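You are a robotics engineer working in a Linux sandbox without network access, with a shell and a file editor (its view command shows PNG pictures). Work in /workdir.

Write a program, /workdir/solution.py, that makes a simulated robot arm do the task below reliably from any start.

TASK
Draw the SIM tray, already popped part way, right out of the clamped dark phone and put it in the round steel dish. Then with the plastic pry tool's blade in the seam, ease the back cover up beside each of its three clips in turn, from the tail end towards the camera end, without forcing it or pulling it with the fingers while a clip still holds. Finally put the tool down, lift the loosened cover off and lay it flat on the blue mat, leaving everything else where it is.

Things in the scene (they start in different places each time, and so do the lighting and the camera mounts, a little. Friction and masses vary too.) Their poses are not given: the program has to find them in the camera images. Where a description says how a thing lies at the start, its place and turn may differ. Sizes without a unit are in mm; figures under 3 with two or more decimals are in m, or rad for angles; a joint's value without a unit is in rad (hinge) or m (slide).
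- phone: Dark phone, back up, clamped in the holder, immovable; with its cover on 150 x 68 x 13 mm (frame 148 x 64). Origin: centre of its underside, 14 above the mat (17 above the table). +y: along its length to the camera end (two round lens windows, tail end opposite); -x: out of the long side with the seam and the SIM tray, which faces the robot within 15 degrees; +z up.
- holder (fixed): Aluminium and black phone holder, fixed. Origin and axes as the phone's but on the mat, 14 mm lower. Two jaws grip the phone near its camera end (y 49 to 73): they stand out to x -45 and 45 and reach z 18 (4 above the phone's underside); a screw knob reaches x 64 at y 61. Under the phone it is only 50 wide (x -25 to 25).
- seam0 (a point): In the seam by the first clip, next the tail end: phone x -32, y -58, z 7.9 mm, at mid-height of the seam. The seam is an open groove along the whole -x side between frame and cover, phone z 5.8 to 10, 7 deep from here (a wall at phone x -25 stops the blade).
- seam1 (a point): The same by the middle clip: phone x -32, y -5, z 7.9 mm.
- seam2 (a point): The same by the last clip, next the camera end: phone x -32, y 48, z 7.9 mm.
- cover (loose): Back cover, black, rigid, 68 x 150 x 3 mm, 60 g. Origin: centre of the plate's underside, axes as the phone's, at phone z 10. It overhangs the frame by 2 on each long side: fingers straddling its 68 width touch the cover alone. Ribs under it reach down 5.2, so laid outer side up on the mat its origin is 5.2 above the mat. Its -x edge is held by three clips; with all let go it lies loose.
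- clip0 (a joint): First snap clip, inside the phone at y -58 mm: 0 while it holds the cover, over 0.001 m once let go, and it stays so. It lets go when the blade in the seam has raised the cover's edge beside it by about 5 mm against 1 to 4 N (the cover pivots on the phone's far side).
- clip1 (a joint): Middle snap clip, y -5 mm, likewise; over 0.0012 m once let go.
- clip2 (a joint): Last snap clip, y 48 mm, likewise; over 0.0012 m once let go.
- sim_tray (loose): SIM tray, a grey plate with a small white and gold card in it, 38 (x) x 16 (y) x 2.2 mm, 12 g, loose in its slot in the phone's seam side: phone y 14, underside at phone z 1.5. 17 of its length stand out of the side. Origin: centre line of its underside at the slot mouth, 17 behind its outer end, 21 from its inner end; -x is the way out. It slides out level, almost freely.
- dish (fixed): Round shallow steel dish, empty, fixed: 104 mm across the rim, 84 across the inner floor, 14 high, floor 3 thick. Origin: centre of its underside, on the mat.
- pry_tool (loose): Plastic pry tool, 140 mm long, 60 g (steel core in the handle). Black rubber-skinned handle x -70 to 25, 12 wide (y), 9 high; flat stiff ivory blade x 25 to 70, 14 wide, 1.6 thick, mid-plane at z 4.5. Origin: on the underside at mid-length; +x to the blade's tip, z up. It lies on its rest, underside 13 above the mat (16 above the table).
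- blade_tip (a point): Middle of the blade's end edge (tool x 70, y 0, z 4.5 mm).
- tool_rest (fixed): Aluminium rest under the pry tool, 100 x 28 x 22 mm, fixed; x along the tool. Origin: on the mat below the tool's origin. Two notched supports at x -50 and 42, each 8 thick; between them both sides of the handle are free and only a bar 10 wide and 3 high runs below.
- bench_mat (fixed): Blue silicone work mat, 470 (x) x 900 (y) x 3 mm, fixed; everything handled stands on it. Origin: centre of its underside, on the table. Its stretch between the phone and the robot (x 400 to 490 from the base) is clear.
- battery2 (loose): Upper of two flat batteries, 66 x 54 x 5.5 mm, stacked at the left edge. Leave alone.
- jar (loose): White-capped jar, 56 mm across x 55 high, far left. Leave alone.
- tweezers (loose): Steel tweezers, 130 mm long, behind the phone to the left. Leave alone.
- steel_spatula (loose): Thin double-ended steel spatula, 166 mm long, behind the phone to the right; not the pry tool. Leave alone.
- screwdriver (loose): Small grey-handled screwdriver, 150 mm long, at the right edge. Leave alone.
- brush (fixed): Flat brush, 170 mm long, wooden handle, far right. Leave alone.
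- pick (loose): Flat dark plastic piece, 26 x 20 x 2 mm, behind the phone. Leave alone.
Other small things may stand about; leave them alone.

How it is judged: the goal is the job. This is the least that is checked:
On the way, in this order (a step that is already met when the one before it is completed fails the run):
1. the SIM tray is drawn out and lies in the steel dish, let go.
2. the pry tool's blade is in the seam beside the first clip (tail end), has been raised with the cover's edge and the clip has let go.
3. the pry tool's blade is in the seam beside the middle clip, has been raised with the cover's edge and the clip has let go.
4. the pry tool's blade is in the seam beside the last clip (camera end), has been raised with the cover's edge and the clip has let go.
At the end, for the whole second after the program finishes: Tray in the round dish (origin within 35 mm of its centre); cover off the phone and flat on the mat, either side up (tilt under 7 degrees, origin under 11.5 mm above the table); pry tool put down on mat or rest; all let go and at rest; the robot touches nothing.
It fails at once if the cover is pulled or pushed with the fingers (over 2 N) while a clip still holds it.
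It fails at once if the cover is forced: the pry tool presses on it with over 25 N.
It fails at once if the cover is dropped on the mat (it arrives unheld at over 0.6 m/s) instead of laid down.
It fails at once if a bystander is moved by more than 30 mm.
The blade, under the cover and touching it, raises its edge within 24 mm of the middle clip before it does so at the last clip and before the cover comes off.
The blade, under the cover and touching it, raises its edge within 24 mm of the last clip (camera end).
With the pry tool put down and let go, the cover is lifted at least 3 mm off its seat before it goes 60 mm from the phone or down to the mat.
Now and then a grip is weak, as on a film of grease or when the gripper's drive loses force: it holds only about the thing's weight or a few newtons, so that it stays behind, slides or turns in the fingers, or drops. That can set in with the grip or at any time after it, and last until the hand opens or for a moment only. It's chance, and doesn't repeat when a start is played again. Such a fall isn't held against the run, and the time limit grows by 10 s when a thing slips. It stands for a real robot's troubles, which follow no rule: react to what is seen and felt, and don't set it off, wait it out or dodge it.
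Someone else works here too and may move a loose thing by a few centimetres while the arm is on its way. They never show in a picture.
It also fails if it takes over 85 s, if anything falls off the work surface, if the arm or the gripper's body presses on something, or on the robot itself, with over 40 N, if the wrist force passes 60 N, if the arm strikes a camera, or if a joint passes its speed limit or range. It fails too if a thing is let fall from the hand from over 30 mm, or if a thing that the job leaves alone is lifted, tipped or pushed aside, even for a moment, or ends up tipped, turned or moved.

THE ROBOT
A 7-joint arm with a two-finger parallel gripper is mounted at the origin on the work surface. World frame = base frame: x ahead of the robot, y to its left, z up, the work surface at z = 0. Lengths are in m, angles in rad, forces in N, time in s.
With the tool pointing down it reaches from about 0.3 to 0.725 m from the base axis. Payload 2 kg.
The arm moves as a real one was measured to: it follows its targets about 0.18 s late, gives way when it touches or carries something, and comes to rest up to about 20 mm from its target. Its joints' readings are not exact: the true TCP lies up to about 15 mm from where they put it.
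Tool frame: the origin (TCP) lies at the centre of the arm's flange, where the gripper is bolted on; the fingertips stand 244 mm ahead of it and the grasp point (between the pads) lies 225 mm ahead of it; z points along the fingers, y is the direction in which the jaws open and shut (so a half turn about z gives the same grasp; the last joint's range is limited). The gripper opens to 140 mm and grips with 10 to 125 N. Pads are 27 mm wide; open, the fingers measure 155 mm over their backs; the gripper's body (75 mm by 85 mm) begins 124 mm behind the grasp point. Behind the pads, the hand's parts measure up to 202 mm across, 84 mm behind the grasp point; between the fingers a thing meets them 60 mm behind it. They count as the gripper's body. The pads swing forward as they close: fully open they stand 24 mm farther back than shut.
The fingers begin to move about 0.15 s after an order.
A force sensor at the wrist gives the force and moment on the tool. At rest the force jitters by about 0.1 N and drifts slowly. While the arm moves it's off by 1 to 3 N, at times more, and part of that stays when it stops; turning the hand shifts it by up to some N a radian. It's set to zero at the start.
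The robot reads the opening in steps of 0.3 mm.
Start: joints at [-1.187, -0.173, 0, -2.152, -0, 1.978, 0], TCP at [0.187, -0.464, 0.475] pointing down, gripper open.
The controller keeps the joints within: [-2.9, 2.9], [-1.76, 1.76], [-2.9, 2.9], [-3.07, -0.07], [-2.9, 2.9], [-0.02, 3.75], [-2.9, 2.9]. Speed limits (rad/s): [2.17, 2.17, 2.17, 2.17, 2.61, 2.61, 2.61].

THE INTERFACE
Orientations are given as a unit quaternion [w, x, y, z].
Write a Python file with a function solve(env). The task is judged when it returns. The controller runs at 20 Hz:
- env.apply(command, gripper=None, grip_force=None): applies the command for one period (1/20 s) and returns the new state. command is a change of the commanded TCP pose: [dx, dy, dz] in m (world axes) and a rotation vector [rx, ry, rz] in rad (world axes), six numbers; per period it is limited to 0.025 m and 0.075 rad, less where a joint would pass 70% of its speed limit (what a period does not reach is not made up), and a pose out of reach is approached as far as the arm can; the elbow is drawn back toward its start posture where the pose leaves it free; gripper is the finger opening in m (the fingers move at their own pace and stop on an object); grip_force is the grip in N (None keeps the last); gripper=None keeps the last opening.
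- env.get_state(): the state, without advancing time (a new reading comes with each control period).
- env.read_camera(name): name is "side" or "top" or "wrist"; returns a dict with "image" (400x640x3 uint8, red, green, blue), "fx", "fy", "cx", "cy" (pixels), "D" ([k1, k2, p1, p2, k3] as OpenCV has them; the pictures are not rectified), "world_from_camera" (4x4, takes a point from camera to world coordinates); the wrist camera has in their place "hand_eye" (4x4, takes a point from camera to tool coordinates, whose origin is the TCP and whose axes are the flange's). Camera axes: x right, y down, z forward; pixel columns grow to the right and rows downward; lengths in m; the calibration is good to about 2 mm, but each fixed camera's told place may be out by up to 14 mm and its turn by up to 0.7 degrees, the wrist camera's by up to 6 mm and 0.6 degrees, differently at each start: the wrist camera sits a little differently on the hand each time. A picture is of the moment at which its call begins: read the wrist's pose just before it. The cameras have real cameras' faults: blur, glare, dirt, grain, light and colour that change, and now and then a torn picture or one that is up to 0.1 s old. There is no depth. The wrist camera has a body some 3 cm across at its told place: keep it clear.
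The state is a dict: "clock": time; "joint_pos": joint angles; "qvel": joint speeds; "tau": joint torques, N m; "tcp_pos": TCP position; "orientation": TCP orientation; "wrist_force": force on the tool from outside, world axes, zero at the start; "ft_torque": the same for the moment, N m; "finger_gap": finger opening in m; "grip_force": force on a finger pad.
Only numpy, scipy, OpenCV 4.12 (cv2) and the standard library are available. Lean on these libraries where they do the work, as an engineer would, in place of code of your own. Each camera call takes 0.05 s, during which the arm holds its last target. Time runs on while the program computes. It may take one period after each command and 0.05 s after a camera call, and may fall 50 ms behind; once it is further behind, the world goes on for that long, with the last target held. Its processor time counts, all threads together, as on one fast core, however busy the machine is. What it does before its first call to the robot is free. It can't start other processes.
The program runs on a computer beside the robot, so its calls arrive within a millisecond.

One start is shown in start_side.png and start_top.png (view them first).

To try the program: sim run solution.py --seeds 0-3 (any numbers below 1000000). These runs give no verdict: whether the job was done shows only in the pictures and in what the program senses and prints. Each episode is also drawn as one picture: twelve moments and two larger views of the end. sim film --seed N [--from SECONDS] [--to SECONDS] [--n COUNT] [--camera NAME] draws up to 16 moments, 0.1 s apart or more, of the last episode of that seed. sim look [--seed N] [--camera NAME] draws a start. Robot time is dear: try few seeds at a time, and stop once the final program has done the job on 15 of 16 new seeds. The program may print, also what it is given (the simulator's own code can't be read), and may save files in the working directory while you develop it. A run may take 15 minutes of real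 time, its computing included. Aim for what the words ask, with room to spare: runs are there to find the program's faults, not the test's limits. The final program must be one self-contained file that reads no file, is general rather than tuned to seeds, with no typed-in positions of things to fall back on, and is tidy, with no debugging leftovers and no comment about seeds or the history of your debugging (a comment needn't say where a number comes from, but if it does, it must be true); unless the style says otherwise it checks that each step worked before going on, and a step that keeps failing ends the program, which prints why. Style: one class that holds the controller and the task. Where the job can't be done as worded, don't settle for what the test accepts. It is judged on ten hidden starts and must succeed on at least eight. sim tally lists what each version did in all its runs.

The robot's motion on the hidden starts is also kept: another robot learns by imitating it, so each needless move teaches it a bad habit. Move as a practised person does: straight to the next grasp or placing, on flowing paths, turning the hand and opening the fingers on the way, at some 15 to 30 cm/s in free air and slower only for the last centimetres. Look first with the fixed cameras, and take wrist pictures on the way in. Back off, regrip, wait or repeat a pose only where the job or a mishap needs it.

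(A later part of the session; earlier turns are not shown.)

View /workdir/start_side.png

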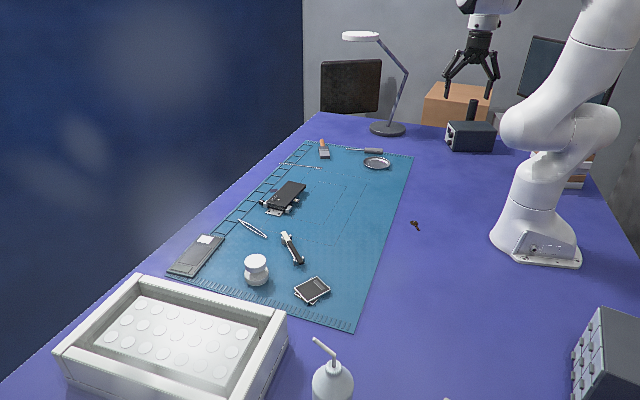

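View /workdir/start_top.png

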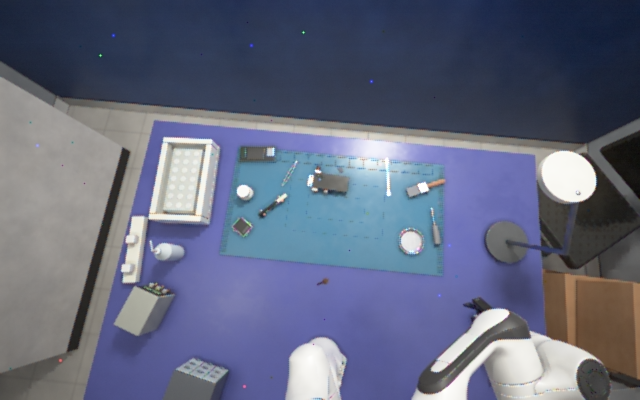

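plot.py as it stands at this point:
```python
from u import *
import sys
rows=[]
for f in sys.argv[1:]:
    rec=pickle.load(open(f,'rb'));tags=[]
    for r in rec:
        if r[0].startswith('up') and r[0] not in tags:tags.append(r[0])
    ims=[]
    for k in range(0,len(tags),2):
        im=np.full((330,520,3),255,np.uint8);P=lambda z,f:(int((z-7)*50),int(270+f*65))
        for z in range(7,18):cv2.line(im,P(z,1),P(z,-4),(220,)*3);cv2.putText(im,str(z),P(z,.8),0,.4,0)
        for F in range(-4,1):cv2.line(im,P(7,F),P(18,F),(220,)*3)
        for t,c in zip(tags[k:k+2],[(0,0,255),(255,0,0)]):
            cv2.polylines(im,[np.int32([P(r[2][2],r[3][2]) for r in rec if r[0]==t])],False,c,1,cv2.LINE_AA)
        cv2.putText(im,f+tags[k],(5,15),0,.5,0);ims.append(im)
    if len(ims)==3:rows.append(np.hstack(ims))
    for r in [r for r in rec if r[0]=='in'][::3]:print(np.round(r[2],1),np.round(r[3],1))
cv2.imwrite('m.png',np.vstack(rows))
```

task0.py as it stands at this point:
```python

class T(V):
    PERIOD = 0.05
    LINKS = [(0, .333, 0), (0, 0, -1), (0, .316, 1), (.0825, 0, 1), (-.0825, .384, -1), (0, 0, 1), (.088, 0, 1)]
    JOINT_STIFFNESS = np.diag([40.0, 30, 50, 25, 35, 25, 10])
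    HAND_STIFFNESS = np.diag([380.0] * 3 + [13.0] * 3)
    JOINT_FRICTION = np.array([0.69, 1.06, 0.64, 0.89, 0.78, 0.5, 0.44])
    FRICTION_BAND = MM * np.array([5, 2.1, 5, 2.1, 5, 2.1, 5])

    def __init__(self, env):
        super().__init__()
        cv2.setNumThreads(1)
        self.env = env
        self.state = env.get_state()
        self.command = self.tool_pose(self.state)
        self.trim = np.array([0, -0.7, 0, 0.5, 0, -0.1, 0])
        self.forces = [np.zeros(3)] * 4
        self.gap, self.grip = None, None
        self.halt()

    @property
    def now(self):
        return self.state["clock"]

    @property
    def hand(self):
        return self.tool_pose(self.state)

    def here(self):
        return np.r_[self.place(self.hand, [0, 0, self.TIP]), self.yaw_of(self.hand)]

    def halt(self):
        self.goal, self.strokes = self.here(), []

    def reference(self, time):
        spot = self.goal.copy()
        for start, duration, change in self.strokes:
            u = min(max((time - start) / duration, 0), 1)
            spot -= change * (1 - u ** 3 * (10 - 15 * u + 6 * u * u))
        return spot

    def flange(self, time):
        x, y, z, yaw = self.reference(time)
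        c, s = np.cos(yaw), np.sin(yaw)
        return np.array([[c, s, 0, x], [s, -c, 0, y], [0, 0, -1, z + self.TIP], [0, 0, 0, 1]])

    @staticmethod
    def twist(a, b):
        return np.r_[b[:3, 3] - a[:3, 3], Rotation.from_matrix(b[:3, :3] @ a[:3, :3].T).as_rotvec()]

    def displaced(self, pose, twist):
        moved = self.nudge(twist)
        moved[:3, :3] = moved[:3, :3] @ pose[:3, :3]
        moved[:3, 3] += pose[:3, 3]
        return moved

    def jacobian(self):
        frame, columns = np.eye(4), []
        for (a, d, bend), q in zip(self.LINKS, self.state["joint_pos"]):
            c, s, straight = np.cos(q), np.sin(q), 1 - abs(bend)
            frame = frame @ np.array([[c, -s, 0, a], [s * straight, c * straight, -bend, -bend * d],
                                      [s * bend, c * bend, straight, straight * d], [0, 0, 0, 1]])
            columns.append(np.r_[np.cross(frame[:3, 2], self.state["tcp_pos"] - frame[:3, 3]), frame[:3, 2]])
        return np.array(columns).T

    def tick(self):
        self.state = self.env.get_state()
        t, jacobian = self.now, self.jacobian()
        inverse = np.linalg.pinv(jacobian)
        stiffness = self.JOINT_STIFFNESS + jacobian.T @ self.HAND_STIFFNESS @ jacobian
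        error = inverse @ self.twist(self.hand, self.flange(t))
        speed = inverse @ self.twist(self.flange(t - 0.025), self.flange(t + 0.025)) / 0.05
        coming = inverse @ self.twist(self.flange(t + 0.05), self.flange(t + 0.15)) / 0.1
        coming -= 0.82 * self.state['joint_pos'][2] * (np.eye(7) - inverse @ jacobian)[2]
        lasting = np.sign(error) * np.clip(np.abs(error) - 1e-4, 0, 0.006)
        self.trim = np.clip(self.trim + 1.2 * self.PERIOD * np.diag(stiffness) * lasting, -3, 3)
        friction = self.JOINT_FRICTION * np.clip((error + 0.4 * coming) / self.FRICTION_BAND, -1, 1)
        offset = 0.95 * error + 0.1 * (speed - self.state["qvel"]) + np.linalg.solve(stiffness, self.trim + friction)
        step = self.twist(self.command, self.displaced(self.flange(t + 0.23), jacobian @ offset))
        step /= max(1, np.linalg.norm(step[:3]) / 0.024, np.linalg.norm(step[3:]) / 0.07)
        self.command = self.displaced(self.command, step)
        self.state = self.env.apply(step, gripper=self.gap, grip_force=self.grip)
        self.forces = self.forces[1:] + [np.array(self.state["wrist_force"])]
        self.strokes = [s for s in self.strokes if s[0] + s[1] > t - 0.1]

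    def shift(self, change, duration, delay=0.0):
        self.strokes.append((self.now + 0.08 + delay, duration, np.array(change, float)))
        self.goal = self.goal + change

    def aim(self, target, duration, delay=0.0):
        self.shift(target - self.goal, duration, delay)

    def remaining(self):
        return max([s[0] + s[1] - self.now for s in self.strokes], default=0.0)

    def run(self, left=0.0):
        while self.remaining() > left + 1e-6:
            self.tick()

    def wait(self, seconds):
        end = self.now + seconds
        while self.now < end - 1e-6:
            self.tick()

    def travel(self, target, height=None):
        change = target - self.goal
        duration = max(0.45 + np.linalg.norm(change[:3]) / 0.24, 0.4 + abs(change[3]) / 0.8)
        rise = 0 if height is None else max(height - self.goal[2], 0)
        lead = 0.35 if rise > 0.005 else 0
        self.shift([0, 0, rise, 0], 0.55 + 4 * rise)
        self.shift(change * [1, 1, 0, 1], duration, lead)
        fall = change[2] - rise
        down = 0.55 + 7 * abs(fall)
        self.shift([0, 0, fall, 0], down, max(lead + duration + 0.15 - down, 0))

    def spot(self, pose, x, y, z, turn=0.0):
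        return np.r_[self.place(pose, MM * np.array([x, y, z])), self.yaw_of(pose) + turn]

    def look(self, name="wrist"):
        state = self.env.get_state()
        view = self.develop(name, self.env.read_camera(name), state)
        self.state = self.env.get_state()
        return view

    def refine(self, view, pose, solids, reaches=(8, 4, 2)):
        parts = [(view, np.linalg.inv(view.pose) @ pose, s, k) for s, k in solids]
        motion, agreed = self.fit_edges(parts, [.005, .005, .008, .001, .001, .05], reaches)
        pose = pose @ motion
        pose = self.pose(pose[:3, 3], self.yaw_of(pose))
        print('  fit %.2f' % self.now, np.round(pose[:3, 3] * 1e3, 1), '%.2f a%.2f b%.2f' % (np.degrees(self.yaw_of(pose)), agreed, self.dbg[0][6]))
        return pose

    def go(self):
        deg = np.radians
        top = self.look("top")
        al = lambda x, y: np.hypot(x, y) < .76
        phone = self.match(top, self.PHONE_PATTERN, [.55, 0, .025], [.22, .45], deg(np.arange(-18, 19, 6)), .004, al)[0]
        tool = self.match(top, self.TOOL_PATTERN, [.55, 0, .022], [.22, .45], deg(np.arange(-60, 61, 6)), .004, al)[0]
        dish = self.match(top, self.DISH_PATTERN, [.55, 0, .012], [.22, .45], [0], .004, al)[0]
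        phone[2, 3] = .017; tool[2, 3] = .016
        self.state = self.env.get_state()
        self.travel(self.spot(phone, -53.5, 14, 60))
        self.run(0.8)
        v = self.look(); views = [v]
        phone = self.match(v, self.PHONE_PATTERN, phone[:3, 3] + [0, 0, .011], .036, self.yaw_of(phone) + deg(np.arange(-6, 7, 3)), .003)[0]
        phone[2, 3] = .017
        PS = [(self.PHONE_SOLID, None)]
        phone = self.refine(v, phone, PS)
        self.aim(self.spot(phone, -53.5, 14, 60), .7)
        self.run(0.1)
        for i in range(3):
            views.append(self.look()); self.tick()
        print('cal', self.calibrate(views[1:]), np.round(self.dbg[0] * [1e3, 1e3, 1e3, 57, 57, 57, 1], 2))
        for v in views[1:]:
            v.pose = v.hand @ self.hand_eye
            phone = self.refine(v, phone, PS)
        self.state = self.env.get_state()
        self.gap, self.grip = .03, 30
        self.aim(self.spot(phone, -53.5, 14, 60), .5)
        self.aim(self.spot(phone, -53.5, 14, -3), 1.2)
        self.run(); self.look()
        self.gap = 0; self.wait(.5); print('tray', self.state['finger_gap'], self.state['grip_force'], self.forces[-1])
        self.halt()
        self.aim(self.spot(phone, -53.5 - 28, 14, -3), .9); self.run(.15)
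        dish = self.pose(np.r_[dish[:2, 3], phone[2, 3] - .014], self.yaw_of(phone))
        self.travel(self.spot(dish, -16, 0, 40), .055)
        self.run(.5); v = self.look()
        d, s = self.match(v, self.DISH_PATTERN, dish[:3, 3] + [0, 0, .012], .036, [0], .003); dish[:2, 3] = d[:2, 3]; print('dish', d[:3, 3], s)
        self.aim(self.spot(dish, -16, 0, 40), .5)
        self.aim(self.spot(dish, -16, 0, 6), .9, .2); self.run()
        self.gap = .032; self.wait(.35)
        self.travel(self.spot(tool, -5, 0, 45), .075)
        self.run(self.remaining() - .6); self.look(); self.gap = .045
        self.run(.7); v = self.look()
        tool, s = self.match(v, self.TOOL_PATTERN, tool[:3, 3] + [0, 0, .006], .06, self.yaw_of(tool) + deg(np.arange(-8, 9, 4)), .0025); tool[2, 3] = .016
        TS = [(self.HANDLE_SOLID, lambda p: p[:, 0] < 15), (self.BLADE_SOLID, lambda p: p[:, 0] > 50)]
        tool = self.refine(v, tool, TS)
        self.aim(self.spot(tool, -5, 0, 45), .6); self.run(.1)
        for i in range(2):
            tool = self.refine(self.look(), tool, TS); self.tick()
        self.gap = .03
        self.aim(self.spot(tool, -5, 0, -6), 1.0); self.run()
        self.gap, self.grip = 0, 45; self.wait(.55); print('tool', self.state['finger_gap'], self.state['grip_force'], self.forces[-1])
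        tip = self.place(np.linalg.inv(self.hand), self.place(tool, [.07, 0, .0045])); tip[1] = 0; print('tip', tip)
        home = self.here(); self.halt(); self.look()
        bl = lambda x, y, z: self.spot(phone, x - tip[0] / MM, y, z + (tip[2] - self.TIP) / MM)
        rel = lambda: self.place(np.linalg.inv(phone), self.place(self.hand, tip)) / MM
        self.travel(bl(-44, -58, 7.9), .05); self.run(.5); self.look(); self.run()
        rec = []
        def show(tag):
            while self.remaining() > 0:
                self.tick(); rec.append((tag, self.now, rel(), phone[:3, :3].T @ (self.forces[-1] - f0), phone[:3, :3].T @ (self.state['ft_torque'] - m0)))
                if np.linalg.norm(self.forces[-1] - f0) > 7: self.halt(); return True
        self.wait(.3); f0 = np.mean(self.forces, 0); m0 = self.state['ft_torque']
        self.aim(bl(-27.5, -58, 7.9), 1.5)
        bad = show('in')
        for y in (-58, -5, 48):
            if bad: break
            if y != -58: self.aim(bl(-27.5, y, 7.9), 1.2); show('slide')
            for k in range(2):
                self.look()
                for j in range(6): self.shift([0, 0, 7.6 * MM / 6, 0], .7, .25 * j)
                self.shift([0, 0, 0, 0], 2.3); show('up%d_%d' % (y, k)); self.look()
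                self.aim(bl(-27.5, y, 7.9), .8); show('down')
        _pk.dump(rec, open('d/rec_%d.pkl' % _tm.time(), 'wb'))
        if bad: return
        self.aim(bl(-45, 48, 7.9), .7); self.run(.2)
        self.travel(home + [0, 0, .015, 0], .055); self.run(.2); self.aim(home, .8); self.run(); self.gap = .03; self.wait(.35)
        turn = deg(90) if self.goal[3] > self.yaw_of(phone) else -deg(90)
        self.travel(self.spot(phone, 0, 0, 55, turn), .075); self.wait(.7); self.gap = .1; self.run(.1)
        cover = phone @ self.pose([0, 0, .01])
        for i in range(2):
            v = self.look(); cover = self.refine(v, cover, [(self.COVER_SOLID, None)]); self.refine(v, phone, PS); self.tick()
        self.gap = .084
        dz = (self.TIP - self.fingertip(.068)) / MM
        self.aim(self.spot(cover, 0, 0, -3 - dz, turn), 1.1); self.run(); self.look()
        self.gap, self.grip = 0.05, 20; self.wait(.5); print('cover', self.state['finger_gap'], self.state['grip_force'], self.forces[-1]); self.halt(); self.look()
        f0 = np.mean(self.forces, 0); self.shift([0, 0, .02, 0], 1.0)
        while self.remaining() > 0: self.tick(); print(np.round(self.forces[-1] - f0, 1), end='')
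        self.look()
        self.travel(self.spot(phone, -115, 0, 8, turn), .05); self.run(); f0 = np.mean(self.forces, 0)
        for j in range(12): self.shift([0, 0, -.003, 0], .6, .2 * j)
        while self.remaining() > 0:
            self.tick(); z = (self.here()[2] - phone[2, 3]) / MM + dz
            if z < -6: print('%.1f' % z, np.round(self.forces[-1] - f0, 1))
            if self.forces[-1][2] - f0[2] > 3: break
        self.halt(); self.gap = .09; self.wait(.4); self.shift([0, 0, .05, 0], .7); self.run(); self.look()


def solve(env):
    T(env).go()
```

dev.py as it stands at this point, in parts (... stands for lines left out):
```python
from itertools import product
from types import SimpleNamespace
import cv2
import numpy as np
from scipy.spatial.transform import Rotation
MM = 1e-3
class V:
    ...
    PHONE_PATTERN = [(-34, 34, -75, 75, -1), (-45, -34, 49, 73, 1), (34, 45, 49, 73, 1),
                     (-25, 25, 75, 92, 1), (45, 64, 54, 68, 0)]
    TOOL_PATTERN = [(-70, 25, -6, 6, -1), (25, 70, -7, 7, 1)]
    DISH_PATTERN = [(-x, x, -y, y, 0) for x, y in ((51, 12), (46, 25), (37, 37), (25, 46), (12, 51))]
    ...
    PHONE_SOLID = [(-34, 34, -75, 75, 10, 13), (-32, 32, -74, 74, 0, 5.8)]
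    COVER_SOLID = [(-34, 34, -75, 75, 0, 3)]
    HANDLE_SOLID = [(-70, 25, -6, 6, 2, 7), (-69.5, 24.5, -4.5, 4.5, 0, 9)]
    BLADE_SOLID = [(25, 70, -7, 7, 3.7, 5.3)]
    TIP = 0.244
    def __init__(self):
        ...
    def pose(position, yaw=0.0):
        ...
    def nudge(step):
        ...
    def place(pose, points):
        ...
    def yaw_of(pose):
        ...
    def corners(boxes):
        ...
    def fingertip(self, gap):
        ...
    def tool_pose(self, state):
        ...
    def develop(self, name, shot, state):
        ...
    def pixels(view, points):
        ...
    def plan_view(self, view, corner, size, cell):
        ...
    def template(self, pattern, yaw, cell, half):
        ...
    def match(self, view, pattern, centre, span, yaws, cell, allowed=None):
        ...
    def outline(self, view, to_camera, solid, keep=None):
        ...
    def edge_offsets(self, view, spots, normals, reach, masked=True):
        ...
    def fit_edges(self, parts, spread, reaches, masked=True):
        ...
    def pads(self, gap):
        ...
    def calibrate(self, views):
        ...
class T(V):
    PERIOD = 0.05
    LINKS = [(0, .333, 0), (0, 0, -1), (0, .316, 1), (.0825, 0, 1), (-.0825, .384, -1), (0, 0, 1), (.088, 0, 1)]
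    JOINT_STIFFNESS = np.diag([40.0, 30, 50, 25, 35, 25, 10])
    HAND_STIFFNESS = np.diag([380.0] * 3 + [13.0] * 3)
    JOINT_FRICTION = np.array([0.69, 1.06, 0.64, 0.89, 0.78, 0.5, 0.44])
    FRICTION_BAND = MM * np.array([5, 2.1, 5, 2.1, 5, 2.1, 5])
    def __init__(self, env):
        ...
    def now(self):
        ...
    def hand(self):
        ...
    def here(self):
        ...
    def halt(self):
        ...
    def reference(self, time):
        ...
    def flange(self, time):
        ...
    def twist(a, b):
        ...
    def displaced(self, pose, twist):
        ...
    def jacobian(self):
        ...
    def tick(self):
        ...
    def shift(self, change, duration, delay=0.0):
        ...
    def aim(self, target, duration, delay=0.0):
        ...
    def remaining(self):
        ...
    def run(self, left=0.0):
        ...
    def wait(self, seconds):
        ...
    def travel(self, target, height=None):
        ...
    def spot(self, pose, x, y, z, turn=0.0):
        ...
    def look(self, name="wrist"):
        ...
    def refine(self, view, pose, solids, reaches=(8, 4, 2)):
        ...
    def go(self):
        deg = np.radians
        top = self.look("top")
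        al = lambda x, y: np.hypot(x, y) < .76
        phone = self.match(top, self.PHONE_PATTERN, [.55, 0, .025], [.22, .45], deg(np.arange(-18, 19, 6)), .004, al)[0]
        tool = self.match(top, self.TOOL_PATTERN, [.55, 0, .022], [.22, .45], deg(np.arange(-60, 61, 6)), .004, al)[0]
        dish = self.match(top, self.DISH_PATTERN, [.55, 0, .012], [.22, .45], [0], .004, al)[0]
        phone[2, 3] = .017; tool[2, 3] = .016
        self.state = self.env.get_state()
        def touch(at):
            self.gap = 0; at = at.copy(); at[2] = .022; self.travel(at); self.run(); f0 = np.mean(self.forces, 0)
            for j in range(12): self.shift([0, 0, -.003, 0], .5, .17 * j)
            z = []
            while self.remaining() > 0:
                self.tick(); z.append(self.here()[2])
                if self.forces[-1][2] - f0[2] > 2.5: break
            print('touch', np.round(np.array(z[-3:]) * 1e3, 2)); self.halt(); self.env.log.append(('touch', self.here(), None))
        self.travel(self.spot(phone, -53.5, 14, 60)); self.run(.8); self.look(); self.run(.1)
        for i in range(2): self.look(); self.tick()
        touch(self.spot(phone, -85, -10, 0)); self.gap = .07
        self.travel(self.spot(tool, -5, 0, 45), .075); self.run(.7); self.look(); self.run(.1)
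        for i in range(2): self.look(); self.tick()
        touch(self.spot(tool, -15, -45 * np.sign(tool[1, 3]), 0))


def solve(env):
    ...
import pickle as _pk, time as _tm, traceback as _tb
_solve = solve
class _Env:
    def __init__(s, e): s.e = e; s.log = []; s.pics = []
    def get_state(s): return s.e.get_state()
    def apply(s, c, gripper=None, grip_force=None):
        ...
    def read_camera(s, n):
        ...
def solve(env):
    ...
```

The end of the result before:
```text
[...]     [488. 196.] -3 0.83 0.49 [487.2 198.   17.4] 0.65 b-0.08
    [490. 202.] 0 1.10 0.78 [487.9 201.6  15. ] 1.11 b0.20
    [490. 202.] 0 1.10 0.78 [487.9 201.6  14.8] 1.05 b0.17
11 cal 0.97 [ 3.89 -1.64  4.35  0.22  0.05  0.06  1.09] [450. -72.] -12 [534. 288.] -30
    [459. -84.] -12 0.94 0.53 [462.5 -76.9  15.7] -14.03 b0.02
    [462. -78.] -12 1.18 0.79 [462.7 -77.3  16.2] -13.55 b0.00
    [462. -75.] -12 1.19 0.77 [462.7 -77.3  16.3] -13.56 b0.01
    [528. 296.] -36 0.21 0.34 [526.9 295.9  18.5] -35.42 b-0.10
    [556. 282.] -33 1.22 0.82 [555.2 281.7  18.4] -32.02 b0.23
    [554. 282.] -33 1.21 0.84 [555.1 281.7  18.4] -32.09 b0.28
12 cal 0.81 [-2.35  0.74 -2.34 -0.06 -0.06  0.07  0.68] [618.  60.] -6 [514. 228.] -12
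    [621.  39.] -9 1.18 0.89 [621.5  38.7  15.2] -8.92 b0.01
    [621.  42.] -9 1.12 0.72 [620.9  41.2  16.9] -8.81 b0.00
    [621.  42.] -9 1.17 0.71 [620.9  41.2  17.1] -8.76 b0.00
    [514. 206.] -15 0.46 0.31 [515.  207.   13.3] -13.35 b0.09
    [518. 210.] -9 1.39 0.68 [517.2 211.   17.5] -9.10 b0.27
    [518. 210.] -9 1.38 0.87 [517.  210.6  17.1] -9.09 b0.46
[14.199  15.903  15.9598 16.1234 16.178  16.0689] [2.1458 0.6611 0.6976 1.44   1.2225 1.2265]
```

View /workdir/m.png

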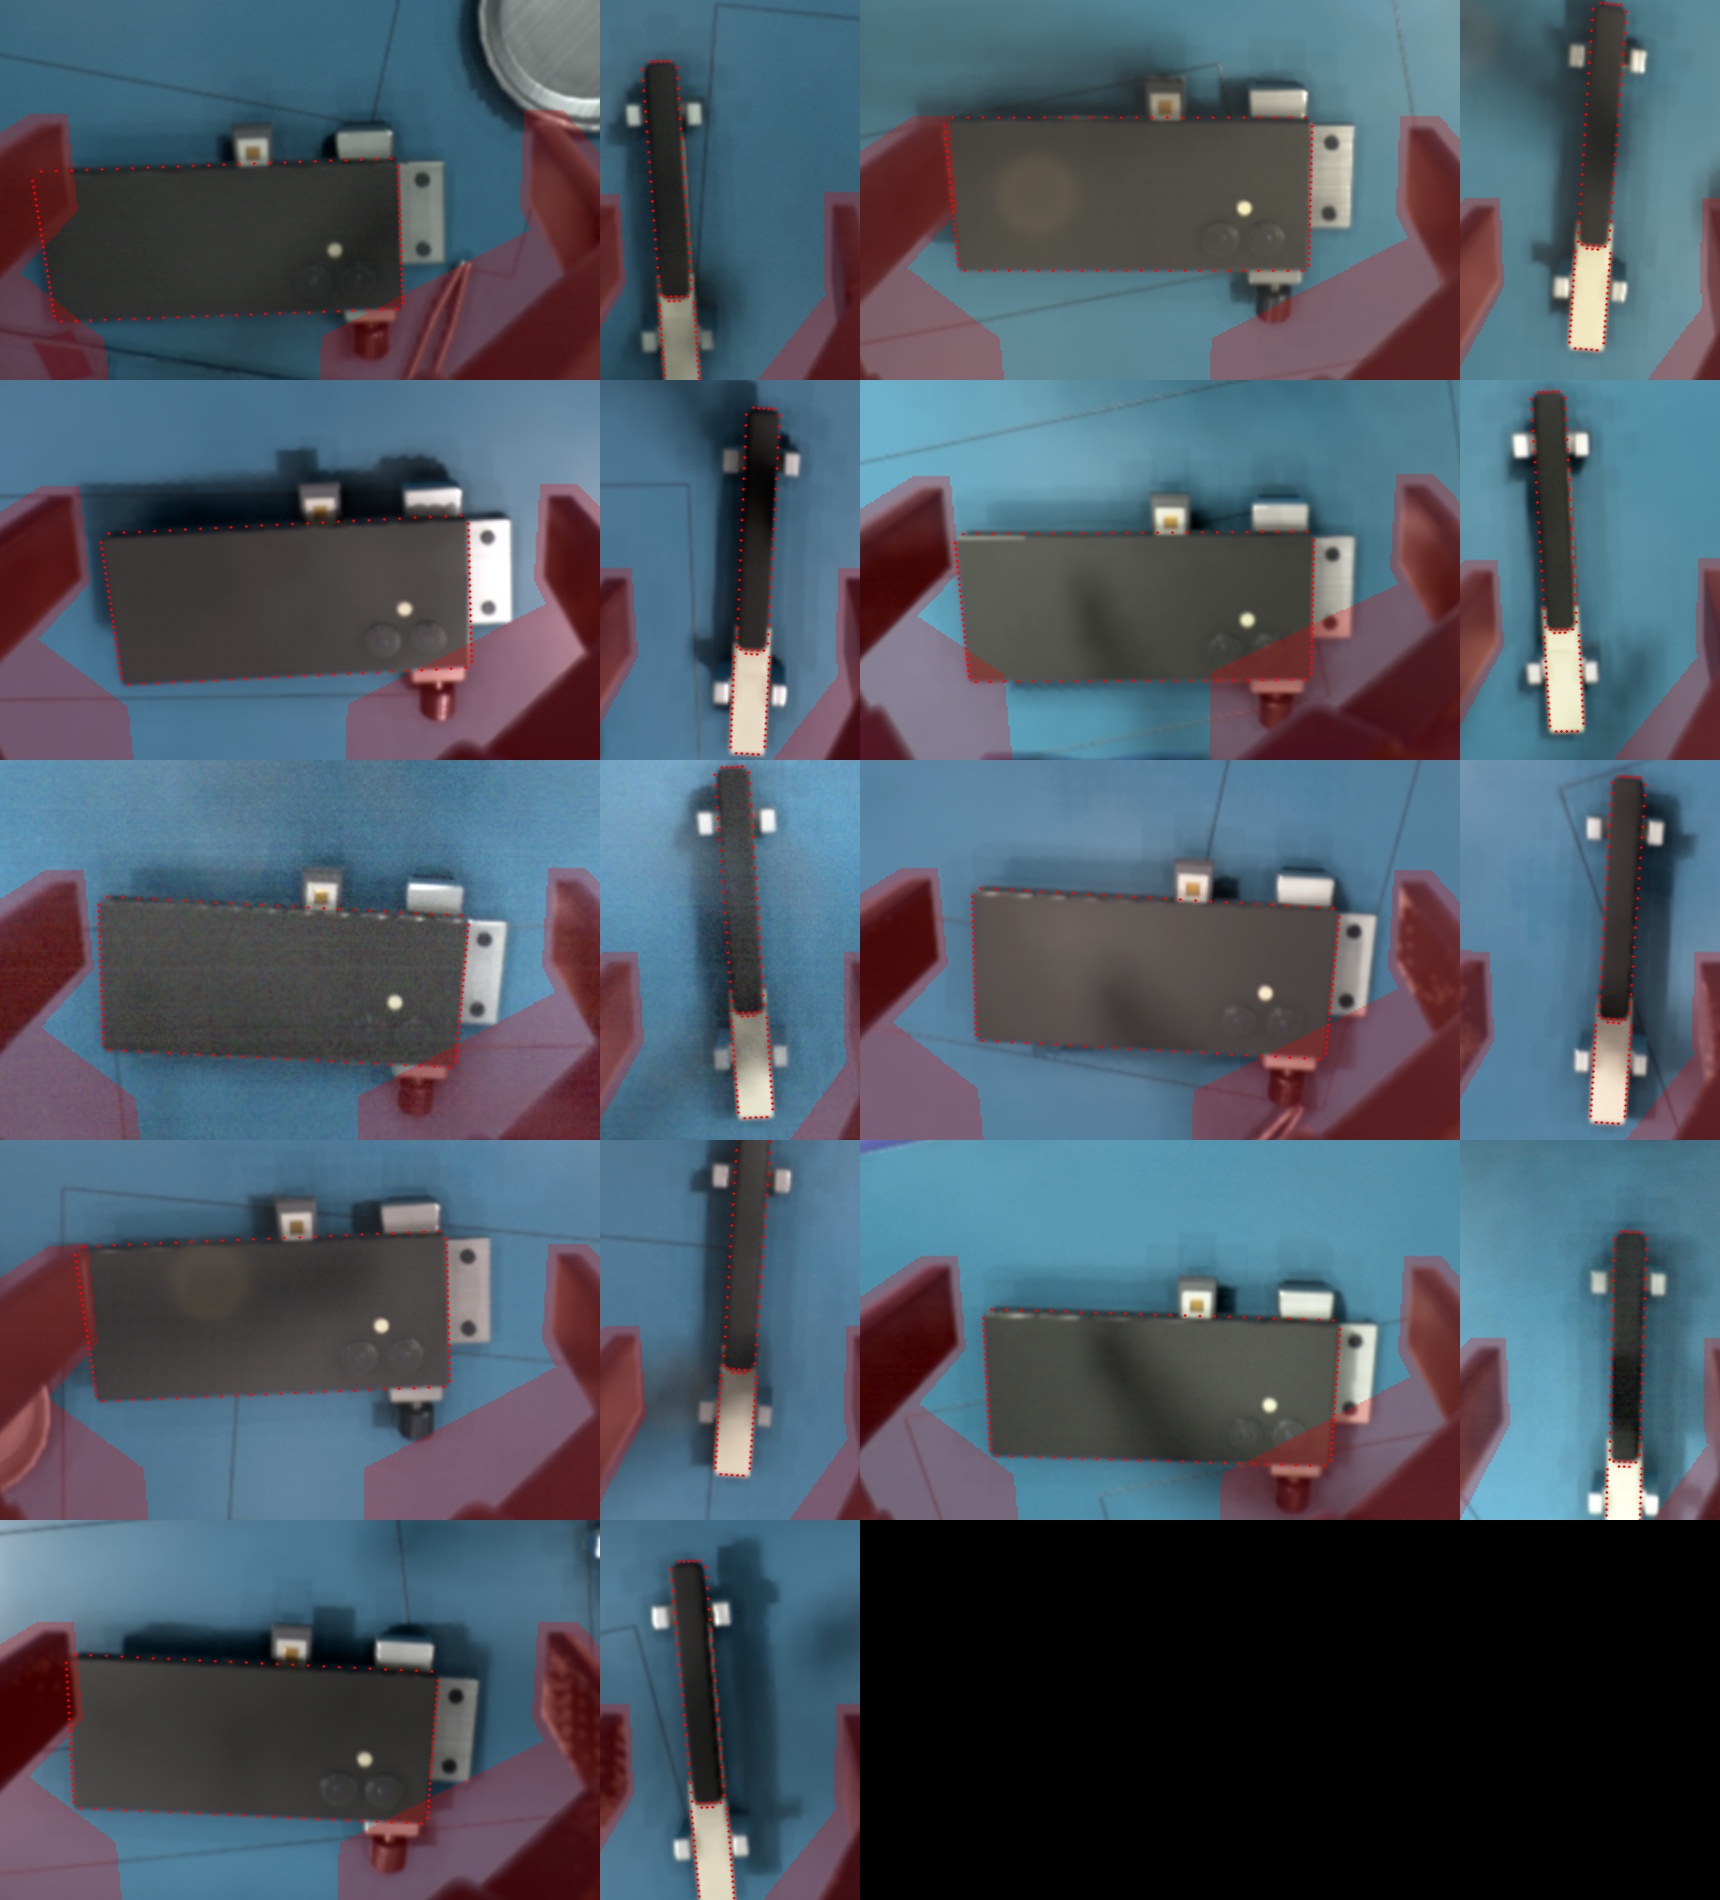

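```bash
cd /workdir; python3 - <<'E'
s=open('task0.py').read()
s=s.replace("reaches=(8, 4, 2)","reaches=(7, 4, 2, 1.5)").replace("[.005, .005, .008, .001, .001, .05]","[.005, .005, .0001, .0001, .0001, .05]")
s=s.replace("PS = [(self.PHONE_SOLID, None)]","PS = [(self.PHONE_SOLID[:1], lambda p: p[:, 0] > -32)]").replace("-53.5, 14, 60","-53.5, 8, 65")
s=s.replace("self.gap = .045\n        self.run(.7)","self.gap = .07\n        self.run(.45)")
open('task0.py','w').write(s)
E
cat vis.py task0.py wrap.py > dev.py; for s in 1 3; do sim run dev.py --seeds $s; mv d/run_* d/r$s.pkl; mv d/rec_* d/c$s.pkl; done; python3 plot.py d/c1.pkl d/c3.pkl
```

View /workdir/m.png

```text
seed 1: ran (56.93 s, 0.13 s of it while the program computed)
  peaks (forces smoothed over 0.04 s; joint_speed as a share of its limit): {'wrist_N': 3.62, 'joint_speed': 0.62}
  printed:
      fit 3.08 [683.5  51.1  17. ] 14.21 a0.76 b0.02
    cal 0.9356060606060606 [ 1.57  3.4   1.37 -0.31  0.09 -0.16  1.03]
      fit 4.08 [682.8  58.2  17. ] 13.45 a0.75 b0.34
      fit 4.08 [683.1  58.1  17. ] 13.42 a0.74 b0.32
      fit 4.08 [680.5  57.4  17. ] 13.95 a0.88 b0.24
    tray 0.012555 29.0643533981347 [0.1509 0.8667 0.3506]
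    dish [0.549 0.195 0.015] 0.40086678
      fit 11.93 [ 553.8 -217.2   16. ] 7.68 a0.88 b0.37
      fit 12.58 [ 553.3 -216.9   16. ] 7.44 a0.91 b0.18
      fit 12.68 [ 553.3 -216.9   16. ] 7.27 a0.99 b0.19
    tool 0.009207 44.553343509323895 [0.637  0.7236 2.6819]
    tip [0.0743 0.     0.2341]
      fit 47.83 [681.3  57.2  27. ] 13.30 a0.74 b-0.32
      fit 47.83 [679.7  56.8  17. ] 13.37 a0.89 b-0.38
      fit 47.93 [681.2  57.2  27. ] 13.31 a0.72 b-0.24
      fit 47.93 [679.7  56.8  17. ] 13.43 a0.86 b-0.35
    cover 0.066681 20.668137073516846 [ 0.0557 -0.3331  1.053 ]
    [-0.1 -0.  -0. ][-0.  -0.1  0.1][ 0.2  0.  -1. ][-0.  -0.2 -1.4][ 0.1  0.3 -1.7][ 0.3  0.1 -1.9][-0.1 -0.3 -2.1][-0.4 -0.  -2.9][ 0.  -0.4 -2.2][-0.1  0.2 -1.9][-0.1  0.2 -2. ][ 0.5  0.2 -1. ][ 0.1  0.5 -0.9][ 0.2 -0.1 -1.2][ 0.3  0.1 -1.6][ 0.1  0.2 -1.3][ 0.2  0.3 -1.2][ 0.1  0.2 -1.7][-0.1 -0.2 -1.4][ 0.1 -0.1 -1.3][ 0.1  0.1 -1.4][ 0.2  0.2 -1.5]-6.7 [-0.1 -0.3  0.3]
    -7.5 [-0.  -0.3  0.1]
    -8.2 [ 0.  -0.7  0.2]
    -8.9 [ 0.2 -0.3  0.3]
    -9.6 [-0.2  0.   0.6]
    -10.4 [ 0.  -0.1  0.4]
    -11.1 [ 0.3 -0.1  0.3]
    -11.8 [-1.3 -0.7  8.3]
seed 1 drawn, picture: /workdir/pics/film_29_1.png
1 run
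seed 3: ran (57.53 s, 0.17 s of it while the program computed)
  peaks (forces smoothed over 0.04 s; joint_speed as a share of its limit): {'wrist_N': 24.69, 'joint_speed': 0.39}
  printed:
      fit 2.77 [564.6  47.   17. ] 3.05 a0.71 b0.10
    cal 1.0 [-1.32 -0.77 -0.56 -0.29  0.07 -0.06  0.92]
      fit 3.77 [565.3  49.9  17. ] 3.00 a0.83 b0.37
      fit 3.77 [565.4  49.9  17. ] 3.07 a0.81 b0.31
      fit 3.77 [565.3  49.9  16.9] 3.12 a0.85 b0.33
    tray 0.014508 11.008063210829278 [-0.517   0.3334  0.0267]
    dish [ 0.397  -0.263   0.0149] 0.61447483
      fit 12.82 [507.8 218.6  16. ] -3.60 a0.96 b0.21
      fit 13.47 [507.9 219.   16. ] -3.60 a0.93 b0.22
      fit 13.57 [507.8 219.   16. ] -3.64 a0.96 b0.22
    tool 0.011439 10.390709638595581 [-0.0537 -0.2007  0.135 ]
    tip [0.0747 0.     0.2339]
      fit 48.32 [565.7  48.8  27. ] 2.75 a0.73 b0.03
      fit 48.32 [565.5  48.7  17. ] 2.67 a0.83 b-0.15
      fit 48.42 [565.6  48.8  27. ] 2.79 a0.73 b-0.07
      fit 48.42 [565.4  48.7  17. ] 2.65 a0.92 b-0.22
    cover 0.066681 21.029971539974213 [ 1.3836 -0.3151  0.0611]
    [0.4 0.1 1. ][0.3 0.2 1.3][ 0.6  0.1 -0.1][ 0.6  0.2 -0.4][ 0.1  0.  -0.8][-0.4  0.2 -0.6][ 0.2  0.2 -1.5][ 0.4  0.4 -2.4][-0.   0.  -2.3][-0.8  0.2 -1.3][-0.7  0.6 -0.8][-1.5  0.1 -1.2][-1.3  0.7 -0.4][-0.5  0.7  0.2][-0.8  0.4  0.1][-0.7  0.2  0.5][-1.4  0.1  0.1][-1.4  0.3 -0.2][-1.   0.2 -0.7][-0.8  0.4 -0.8][-0.8  0.3 -0.6][-0.7  0.1 -0.5]-6.0 [-0.6  0.   0.1]
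    -6.7 [-0.3 -0.5  0.2]
    -7.5 [-0.4 -0.4  0.1]
    -8.2 [-0.  -0.3  0.5]
    -8.9 [-0.  -0.   0.2]
    -9.7 [ 0.   0.3 -0.2]
    -10.5 [ 0.1  0.3 -0.3]
    -11.3 [ 0.1 -0.2  0.1]
    -12.0 [-0.8 -0.4  0.9]
    -12.1 [-0.3 -0.2  4.3]
seed 3 drawn, picture: /workdir/pics/film_30_3.png
1 run
[-43.9 -57.3   7.9] [-0.   0.1 -0.3]
[-43.9 -57.3   7.9] [-0.1  0.1 -0.2]
[-44.  -57.3   7.8] [-0.   0.1  0. ]
[-42.8 -57.7   7.8] [-0.3 -0.  -0.3]
[-40.1 -58.4   7.8] [ 0.1 -0.1 -0.3]
[-37.2 -58.3   7.5] [-0.2 -0.2 -0.9]
[-33.8 -58.2   7.5] [ 0.4  0.3 -0.2]
[-31.  -58.5   7.4] [-0.3  0.2  0.1]
[-29.  -58.4   7.3] [0.2 0.4 0.1]
[-27.9 -58.3   7.2] [-0.   0.2 -0.2]
[-27.6 -58.5   7.4] [-0.1  0.2 -0.1]
[-44.  -57.7   7.8] [-0.1 -0.1  0.1]
[-44.  -57.5   7.8] [-0.1  0.1 -0. ]
[-43.8 -57.6   7.9] [-0.1 -0.3  0.1]
[-42.3 -57.6   8.8] [ 0.2 -0.8  0.2]
[-40.  -57.7   9. ] [0.3 0.3 0.6]
[-36.7 -57.9   8.5] [-0.2  0.2 -0.1]
[-33.5 -57.9   8.2] [ 0.3  0.2 -0.1]
[-30.5 -58.    8.3] [-0.3  0.1  0.1]
[-28.6 -57.9   8. ] [ 0.1 -0.1  0.3]
[-27.4 -58.1   7.9] [ 0.1 -0.2  0. ]
[-27.1 -58.1   7.9] [-0.2 -0.1  0.1]
```

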